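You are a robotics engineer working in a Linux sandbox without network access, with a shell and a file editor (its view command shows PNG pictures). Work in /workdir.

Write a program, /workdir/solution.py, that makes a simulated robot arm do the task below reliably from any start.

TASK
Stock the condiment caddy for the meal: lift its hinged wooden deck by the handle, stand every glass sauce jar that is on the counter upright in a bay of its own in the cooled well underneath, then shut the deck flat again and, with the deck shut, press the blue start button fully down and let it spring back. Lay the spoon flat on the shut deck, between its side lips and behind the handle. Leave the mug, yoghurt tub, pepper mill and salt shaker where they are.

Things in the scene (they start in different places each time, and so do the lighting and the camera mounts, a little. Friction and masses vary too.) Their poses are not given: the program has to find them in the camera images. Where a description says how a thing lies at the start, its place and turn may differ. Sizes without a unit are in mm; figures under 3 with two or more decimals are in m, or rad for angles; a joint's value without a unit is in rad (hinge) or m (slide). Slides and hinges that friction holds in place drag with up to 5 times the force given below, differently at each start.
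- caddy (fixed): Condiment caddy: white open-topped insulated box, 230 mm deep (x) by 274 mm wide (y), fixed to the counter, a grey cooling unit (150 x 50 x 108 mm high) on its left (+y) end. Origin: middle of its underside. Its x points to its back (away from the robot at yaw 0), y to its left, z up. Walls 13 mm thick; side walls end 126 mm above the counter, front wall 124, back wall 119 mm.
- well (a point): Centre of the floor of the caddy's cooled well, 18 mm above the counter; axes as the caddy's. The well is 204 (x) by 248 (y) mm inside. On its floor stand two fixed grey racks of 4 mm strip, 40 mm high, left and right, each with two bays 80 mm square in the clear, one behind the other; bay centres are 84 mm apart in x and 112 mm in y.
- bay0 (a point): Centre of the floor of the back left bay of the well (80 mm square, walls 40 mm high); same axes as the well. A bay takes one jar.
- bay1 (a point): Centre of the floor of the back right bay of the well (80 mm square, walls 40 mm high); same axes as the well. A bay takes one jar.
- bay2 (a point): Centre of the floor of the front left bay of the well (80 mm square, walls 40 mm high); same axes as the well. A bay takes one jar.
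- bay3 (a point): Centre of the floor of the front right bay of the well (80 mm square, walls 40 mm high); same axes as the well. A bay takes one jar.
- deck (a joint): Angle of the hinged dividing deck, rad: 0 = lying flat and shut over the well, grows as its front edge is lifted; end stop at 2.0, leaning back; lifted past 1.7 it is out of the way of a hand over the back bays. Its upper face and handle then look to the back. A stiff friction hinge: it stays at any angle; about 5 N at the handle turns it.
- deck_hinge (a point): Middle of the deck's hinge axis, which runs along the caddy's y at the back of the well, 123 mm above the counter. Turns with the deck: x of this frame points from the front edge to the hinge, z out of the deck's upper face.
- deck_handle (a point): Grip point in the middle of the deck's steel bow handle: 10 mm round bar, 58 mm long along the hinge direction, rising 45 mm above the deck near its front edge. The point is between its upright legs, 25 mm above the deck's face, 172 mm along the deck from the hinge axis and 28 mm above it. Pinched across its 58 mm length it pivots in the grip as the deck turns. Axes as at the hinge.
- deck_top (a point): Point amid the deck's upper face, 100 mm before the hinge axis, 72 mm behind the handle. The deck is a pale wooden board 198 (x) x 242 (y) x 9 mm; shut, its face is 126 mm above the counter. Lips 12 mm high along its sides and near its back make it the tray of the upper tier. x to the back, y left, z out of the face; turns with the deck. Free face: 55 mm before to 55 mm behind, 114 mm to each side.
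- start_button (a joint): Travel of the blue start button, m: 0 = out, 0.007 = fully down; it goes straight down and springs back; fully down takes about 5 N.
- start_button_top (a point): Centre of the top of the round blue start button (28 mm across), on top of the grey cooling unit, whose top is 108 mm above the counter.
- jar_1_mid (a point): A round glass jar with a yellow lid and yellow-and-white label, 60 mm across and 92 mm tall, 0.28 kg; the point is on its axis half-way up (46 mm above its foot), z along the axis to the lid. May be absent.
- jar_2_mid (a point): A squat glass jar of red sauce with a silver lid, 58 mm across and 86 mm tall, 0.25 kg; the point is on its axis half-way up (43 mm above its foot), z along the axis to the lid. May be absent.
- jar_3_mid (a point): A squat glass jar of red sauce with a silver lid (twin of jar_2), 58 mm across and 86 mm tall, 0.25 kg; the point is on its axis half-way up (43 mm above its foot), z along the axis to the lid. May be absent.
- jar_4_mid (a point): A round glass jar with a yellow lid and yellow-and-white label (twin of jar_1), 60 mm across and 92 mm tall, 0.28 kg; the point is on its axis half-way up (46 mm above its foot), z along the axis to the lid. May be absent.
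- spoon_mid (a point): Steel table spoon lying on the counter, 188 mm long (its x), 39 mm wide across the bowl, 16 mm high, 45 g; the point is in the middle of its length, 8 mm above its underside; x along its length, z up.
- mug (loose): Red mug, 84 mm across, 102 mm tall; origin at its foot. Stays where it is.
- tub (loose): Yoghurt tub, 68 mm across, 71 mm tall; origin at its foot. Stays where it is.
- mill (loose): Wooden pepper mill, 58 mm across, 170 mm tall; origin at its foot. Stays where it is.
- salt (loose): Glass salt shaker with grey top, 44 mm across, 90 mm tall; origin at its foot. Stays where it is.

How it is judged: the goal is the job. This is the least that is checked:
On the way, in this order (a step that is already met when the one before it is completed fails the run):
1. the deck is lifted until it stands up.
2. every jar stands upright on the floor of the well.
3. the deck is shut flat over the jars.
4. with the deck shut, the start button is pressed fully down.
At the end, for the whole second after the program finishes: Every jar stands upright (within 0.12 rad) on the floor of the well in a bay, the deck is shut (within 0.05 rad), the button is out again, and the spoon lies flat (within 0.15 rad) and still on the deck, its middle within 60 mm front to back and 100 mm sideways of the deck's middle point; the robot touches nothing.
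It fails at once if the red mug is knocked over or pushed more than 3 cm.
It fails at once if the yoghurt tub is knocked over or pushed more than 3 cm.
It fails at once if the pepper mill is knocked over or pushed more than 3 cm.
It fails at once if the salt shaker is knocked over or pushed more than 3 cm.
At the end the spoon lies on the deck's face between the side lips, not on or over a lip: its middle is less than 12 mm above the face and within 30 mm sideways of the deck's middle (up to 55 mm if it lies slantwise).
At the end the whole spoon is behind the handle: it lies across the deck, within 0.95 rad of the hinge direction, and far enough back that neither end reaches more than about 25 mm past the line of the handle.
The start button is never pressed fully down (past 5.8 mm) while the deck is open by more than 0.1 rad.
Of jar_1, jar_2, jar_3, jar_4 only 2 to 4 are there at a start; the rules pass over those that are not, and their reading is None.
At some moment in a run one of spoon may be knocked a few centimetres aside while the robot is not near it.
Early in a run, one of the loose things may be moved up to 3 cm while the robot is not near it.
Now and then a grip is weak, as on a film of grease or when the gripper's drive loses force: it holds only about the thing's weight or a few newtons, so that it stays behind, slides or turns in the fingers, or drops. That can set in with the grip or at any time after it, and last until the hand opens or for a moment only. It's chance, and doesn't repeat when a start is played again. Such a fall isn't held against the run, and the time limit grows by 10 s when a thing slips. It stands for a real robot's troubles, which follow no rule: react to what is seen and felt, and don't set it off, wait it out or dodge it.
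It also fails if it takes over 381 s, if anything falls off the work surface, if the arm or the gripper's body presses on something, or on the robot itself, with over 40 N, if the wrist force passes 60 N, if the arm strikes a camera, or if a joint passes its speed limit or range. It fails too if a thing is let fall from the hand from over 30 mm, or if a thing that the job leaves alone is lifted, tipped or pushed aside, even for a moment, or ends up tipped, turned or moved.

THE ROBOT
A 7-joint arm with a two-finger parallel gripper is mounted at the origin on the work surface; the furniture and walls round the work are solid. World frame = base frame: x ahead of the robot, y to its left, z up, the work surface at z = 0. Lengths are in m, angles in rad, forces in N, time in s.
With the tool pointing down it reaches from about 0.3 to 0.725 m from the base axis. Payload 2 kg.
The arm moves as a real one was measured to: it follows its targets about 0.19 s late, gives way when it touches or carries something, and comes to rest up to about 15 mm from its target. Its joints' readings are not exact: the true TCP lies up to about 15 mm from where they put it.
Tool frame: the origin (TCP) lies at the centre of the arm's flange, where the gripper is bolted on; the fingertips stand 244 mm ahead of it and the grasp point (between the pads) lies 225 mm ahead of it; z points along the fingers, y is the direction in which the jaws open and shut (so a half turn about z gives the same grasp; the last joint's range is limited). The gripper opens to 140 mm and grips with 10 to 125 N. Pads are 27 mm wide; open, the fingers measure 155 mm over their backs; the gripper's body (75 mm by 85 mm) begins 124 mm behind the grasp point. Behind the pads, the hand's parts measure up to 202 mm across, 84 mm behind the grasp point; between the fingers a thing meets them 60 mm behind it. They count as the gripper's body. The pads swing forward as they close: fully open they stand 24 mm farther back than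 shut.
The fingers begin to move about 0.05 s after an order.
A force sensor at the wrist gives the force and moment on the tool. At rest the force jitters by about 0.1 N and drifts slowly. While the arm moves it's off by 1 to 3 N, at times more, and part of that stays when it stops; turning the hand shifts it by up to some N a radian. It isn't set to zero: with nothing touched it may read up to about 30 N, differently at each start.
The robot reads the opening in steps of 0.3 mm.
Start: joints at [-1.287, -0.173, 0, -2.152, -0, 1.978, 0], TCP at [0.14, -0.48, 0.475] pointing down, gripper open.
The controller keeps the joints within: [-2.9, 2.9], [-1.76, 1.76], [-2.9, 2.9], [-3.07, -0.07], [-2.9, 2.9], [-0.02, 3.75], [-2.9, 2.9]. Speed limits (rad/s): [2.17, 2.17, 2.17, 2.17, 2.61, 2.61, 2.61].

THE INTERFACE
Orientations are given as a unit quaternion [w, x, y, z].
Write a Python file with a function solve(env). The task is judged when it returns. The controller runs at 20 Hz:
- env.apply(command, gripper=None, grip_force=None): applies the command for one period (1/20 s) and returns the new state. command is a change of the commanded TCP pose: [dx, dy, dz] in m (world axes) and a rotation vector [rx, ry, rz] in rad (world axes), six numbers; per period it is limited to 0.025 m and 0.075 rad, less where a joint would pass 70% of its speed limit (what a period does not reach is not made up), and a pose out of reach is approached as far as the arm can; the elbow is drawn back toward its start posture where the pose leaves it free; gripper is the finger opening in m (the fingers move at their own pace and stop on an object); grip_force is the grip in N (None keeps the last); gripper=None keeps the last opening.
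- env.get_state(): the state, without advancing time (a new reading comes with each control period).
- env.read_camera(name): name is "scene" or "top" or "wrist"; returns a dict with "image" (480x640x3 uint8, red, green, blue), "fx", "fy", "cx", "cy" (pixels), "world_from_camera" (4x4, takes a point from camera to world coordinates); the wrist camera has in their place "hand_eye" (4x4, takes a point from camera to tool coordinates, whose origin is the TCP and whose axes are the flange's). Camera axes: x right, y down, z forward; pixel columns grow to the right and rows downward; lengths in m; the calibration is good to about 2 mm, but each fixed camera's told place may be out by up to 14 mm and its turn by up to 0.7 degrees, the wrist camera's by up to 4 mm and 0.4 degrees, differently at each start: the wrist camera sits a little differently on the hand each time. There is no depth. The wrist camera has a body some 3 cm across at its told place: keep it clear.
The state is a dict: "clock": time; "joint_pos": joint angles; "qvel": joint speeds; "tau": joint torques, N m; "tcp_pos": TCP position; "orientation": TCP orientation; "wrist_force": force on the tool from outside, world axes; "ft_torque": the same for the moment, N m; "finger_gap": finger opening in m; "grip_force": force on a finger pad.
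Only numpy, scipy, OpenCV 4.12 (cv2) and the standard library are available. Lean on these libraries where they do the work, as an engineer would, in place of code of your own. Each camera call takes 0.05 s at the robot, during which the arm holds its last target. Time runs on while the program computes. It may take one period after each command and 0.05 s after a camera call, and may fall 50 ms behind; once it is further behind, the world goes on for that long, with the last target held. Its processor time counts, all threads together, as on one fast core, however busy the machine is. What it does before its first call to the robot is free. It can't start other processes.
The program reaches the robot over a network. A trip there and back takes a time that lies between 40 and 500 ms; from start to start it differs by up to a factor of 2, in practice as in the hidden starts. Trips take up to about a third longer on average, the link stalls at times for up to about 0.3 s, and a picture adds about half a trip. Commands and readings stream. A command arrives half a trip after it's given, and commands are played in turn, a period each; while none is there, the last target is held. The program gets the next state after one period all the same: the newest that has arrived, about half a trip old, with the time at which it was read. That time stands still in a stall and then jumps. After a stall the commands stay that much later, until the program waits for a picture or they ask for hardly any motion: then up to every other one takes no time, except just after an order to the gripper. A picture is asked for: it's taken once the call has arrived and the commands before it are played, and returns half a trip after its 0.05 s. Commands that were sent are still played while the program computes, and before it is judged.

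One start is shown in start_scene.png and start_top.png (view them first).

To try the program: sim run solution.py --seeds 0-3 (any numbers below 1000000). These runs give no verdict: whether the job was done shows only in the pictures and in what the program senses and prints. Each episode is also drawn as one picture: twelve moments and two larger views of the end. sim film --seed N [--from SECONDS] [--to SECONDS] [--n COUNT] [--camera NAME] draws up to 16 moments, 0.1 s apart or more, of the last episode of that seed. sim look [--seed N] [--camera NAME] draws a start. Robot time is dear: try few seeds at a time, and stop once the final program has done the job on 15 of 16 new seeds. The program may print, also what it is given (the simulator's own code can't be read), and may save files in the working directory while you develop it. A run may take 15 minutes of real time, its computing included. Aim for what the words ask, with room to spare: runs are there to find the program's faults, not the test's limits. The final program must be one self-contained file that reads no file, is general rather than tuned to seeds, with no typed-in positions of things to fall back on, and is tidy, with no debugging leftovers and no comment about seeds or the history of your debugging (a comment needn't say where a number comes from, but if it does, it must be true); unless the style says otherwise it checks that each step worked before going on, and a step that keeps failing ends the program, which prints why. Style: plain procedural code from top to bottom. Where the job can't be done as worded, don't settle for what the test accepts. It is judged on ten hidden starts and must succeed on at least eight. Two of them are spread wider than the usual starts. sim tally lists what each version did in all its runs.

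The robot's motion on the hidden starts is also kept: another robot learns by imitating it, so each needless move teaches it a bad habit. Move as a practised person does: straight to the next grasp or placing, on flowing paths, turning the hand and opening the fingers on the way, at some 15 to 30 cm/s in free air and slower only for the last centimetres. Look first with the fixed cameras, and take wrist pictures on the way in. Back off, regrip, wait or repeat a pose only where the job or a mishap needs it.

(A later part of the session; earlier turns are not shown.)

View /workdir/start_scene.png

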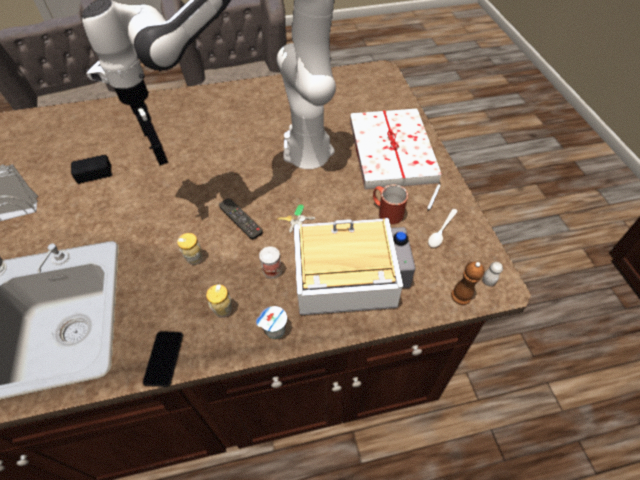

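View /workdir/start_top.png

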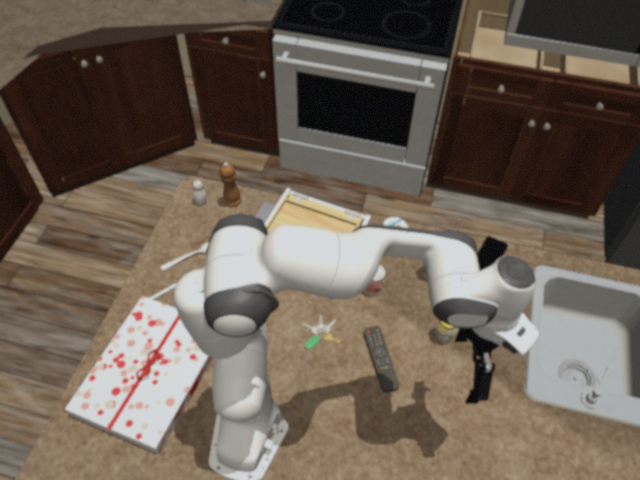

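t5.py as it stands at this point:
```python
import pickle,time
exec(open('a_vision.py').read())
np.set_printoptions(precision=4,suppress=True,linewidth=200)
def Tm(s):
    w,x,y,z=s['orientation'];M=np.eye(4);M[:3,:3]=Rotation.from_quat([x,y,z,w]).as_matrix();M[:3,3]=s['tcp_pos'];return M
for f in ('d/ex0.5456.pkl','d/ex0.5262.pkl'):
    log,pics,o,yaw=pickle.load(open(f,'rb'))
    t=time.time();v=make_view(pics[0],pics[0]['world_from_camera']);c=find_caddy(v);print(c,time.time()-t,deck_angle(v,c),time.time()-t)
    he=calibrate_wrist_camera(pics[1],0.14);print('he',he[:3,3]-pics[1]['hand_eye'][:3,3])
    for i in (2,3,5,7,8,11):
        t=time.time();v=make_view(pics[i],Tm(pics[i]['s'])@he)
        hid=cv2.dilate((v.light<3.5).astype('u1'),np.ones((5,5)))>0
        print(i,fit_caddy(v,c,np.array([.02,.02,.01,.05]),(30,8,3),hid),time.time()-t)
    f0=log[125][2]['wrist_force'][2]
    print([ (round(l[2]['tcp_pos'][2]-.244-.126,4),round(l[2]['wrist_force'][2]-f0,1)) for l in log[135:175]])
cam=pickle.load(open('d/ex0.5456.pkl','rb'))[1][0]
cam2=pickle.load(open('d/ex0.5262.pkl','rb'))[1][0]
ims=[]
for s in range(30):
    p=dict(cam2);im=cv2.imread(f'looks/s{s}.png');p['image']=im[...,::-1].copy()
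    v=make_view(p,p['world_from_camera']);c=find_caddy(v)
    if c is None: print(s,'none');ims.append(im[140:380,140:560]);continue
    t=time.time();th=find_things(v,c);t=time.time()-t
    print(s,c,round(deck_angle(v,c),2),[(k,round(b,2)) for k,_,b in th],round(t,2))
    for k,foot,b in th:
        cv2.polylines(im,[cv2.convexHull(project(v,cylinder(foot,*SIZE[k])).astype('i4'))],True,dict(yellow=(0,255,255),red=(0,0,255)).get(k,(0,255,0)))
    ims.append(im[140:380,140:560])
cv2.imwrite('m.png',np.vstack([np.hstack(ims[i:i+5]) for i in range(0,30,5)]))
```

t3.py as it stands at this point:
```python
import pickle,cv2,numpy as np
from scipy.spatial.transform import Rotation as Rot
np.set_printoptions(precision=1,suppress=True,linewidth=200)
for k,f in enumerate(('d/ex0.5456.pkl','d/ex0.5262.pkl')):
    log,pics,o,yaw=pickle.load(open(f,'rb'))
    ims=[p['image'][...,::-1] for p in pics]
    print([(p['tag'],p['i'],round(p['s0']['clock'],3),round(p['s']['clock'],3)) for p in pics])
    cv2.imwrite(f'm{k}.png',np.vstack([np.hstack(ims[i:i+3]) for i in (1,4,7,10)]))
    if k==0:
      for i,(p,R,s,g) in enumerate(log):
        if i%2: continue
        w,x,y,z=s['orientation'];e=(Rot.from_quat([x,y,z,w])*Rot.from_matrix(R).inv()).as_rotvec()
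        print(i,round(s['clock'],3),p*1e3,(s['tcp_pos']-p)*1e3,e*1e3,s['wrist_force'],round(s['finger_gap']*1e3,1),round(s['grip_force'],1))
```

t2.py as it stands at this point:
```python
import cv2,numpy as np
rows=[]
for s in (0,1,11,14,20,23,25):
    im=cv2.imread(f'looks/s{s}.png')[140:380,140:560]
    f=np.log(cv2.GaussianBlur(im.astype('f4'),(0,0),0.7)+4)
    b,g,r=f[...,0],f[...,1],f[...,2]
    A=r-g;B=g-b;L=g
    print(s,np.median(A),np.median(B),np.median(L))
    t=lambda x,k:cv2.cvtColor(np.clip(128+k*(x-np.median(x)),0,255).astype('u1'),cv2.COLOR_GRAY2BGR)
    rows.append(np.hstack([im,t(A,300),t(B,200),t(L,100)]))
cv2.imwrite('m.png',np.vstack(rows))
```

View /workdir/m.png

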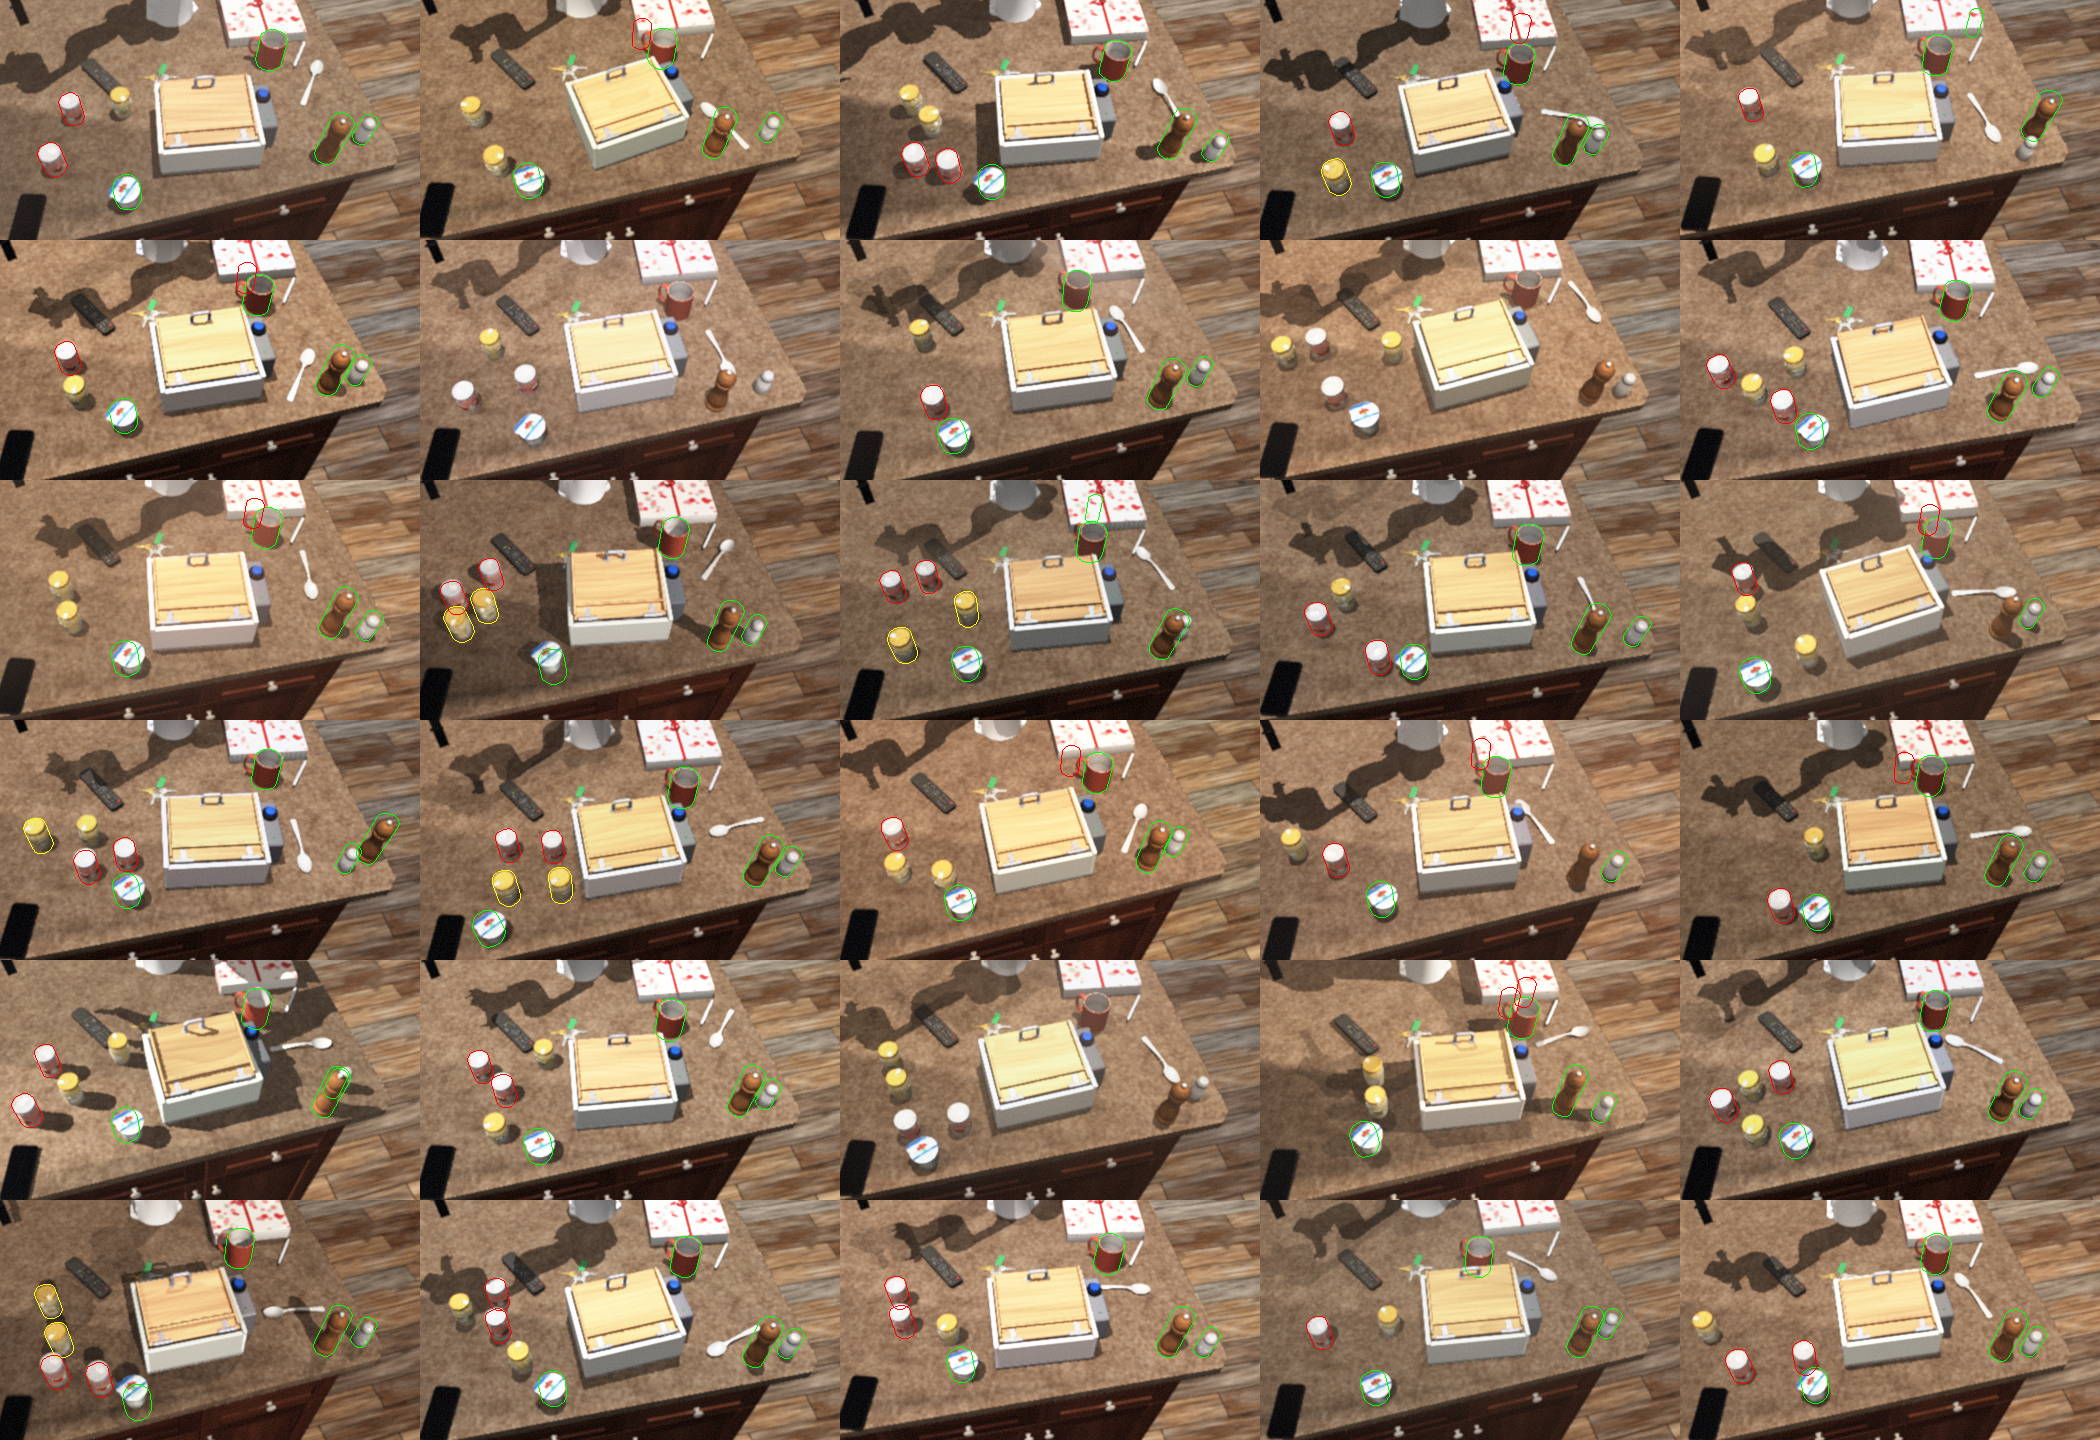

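```bash
cd /workdir; cat > t6.py <<'E'
import pickle,time
exec(open('a_vision.py').read())
np.set_printoptions(precision=2,suppress=True,linewidth=200)
cam2=pickle.load(open('d/ex0.5262.pkl','rb'))[1][0]
rows=[]
for s in range(30):
    p=dict(cam2);im=cv2.imread(f'looks/s{s}.png');p['image']=im[...,::-1].copy()
    v=make_view(p,p['world_from_camera']);c=colours(v)
    F=np.dstack([v.redness,v.yellowness,v.light]);m=np.median(F[200:340,130:290].reshape(-1,3),0);G=F-m
    Y=cv2.blur(G[...,1],(13,13));Y[:,290:]=0;Y[:210]=0;Y[335:]=0;u,w=cv2.minMaxLoc(Y)[3]
    W=cv2.blur(G[...,1]+G[...,0],(11,11));W[:,:430]=0;W[:,510:]=0;W[:230]=0;W[300:]=0;a,b=cv2.minMaxLoc(W)[3]
    md=lambda u,w,r:np.median(G[w-r:w+r+1,u-r:u+r+1].reshape(-1,3),0)
    print(s,m,'lid',md(u,w,6),'mill',md(a,b,5),'deck',md(345,250,12),'sd',G[150:200,160:215].reshape(-1,3).std(0)[:2])
    if s in (6,8,14,18,22,23,25):
        st=lambda *a:(np.dstack(a)[140:380,140:560]*255).astype('u1')
        rows.append(np.hstack([im[140:380,140:560],st(c.grey,c.yellow,c.red),st(c.blue,c.deck,c.wood),st(c.bright*c.grey,c.bright*c.grey,c.bright*c.grey)]))
cv2.imwrite('m.png',np.vstack(rows))
E
python3 t6.py
```

View /workdir/m.png

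```text
0 [0.19 0.2  4.71] lid [-0.08  0.39  0.69] mill [ 0.21  0.24 -0.11] deck [-0.06  0.07  0.69] sd [0.01 0.02]
1 [0.23 0.27 4.8 ] lid [-0.1   0.41  0.59] mill [ 0.25  0.26 -0.46] deck [-0.13  0.1   0.64] sd [0.02 0.02]
2 [0.21 0.22 4.57] lid [-0.1   0.42  0.85] mill [ 0.23  0.26 -0.17] deck [-0.13  0.08  0.9 ] sd [0.02 0.04]
3 [0.2  0.22 4.66] lid [-0.07  0.44  0.71] mill [ 0.22  0.27 -0.31] deck [-0.09  0.09  0.75] sd [0.01 0.02]
4 [0.22 0.24 4.79] lid [-0.17  0.38  0.68] mill [ 0.22  0.26 -0.23] deck [-0.17  0.04  0.69] sd [0.01 0.01]
5 [0.24 0.25 4.85] lid [-0.2   0.35  0.65] mill [ 0.23  0.28 -0.37] deck [-0.19  0.03  0.64] sd [0.01 0.01]
6 [0.22 0.21 4.84] lid [-0.14  0.4   0.62] mill [ 0.2   0.25 -0.14] deck [-0.17  0.02  0.65] sd [0.01 0.02]
7 [0.21 0.23 4.78] lid [-0.12  0.4   0.65] mill [ 0.22  0.26 -0.24] deck [-0.11  0.1   0.66] sd [0.01 0.01]
8 [0.25 0.26 4.82] lid [-0.18  0.35  0.64] mill [ 0.2   0.23 -0.13] deck [-0.21  0.01  0.68] sd [0.01 0.01]
9 [0.21 0.22 4.81] lid [-0.13  0.41  0.64] mill [ 0.24  0.29 -0.33] deck [-0.11  0.08  0.63] sd [0.03 0.04]
10 [0.23 0.25 4.85] lid [-0.13  0.36  0.58] mill [ 0.21  0.24 -0.26] deck [-0.12  0.08  0.59] sd [0.01 0.01]
11 [0.22 0.22 4.38] lid [-0.02  0.46  0.86] mill [ 0.25  0.29 -0.09] deck [-0.07  0.11  0.99] sd [0.01 0.01]
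12 [0.2  0.22 4.64] lid [-0.06  0.45  0.7 ] mill [ 0.24  0.29 -0.39] deck [-0.02  0.1   0.65] sd [0.03 0.05]
13 [0.2  0.21 4.66] lid [-0.06  0.44  0.69] mill [ 0.23  0.28 -0.29] deck [-0.1   0.12  0.76] sd [0.02 0.02]
14 [0.2  0.23 4.78] lid [-0.12  0.36  0.67] mill [ 0.19  0.2  -0.22] deck [-0.06  0.1   0.57] sd [0.01 0.01]
15 [0.22 0.23 4.79] lid [-0.15  0.43  0.65] mill [ 0.26  0.28 -0.71] deck [-0.13  0.07  0.64] sd [0.01 0.01]
16 [0.23 0.24 4.71] lid [-0.12  0.43  0.7 ] mill [ 0.24  0.29 -0.32] deck [-0.13  0.11  0.71] sd [0.04 0.04]
17 [0.26 0.27 4.8 ] lid [-0.14  0.4   0.61] mill [ 0.25  0.26 -0.49] deck [-0.18  0.06  0.66] sd [0.02 0.02]
18 [0.23 0.23 4.75] lid [-0.13  0.4   0.69] mill [ 0.2   0.21 -0.18] deck [-0.12  0.11  0.66] sd [0.01 0.01]
19 [0.22 0.25 4.63] lid [-0.06  0.42  0.7 ] mill [ 0.23  0.28 -0.29] deck [-0.02  0.11  0.66] sd [0.01 0.01]
20 [0.19 0.22 4.96] lid [-0.09  0.41  0.47] mill [ 0.23  0.28 -0.22] deck [-0.05  0.12  0.39] sd [0.02 0.01]
21 [0.2  0.22 4.89] lid [-0.12  0.39  0.57] mill [ 0.25  0.28 -0.6 ] deck [-0.11  0.06  0.57] sd [0.02 0.02]
22 [0.22 0.24 4.73] lid [-0.15  0.41  0.71] mill [ 0.2   0.2  -0.12] deck [-0.19  0.02  0.76] sd [0.01 0.01]
23 [0.23 0.24 4.53] lid [-0.02  0.42  0.71] mill [0.2  0.21 0.02] deck [-0.1   0.13  0.87] sd [0.01 0.01]
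24 [0.2  0.22 4.77] lid [-0.16  0.42  0.69] mill [ 0.25  0.29 -0.68] deck [-0.17  0.1   0.69] sd [0.02 0.03]
25 [0.23 0.24 4.49] lid [-0.02  0.45  0.75] mill [ 0.26  0.29 -0.13] deck [-0.05  0.09  0.82] sd [0.01 0.01]
26 [0.2  0.21 4.73] lid [-0.13  0.38  0.75] mill [ 0.23  0.29 -0.36] deck [-0.15  0.05  0.77] sd [0.03 0.04]
27 [0.22 0.22 4.87] lid [-0.14  0.39  0.59] mill [ 0.25  0.28 -0.53] deck [-0.13  0.09  0.57] sd [0.01 0.01]
28 [0.19 0.21 4.7 ] lid [-0.05  0.42  0.64] mill [ 0.21  0.24 -0.1 ] deck [-0.09  0.11  0.71] sd [0.01 0.01]
29 [0.22 0.24 4.78] lid [-0.11  0.41  0.63] mill [ 0.24  0.25 -0.67] deck [-0.1   0.08  0.63] sd [0.04 0.05]
```

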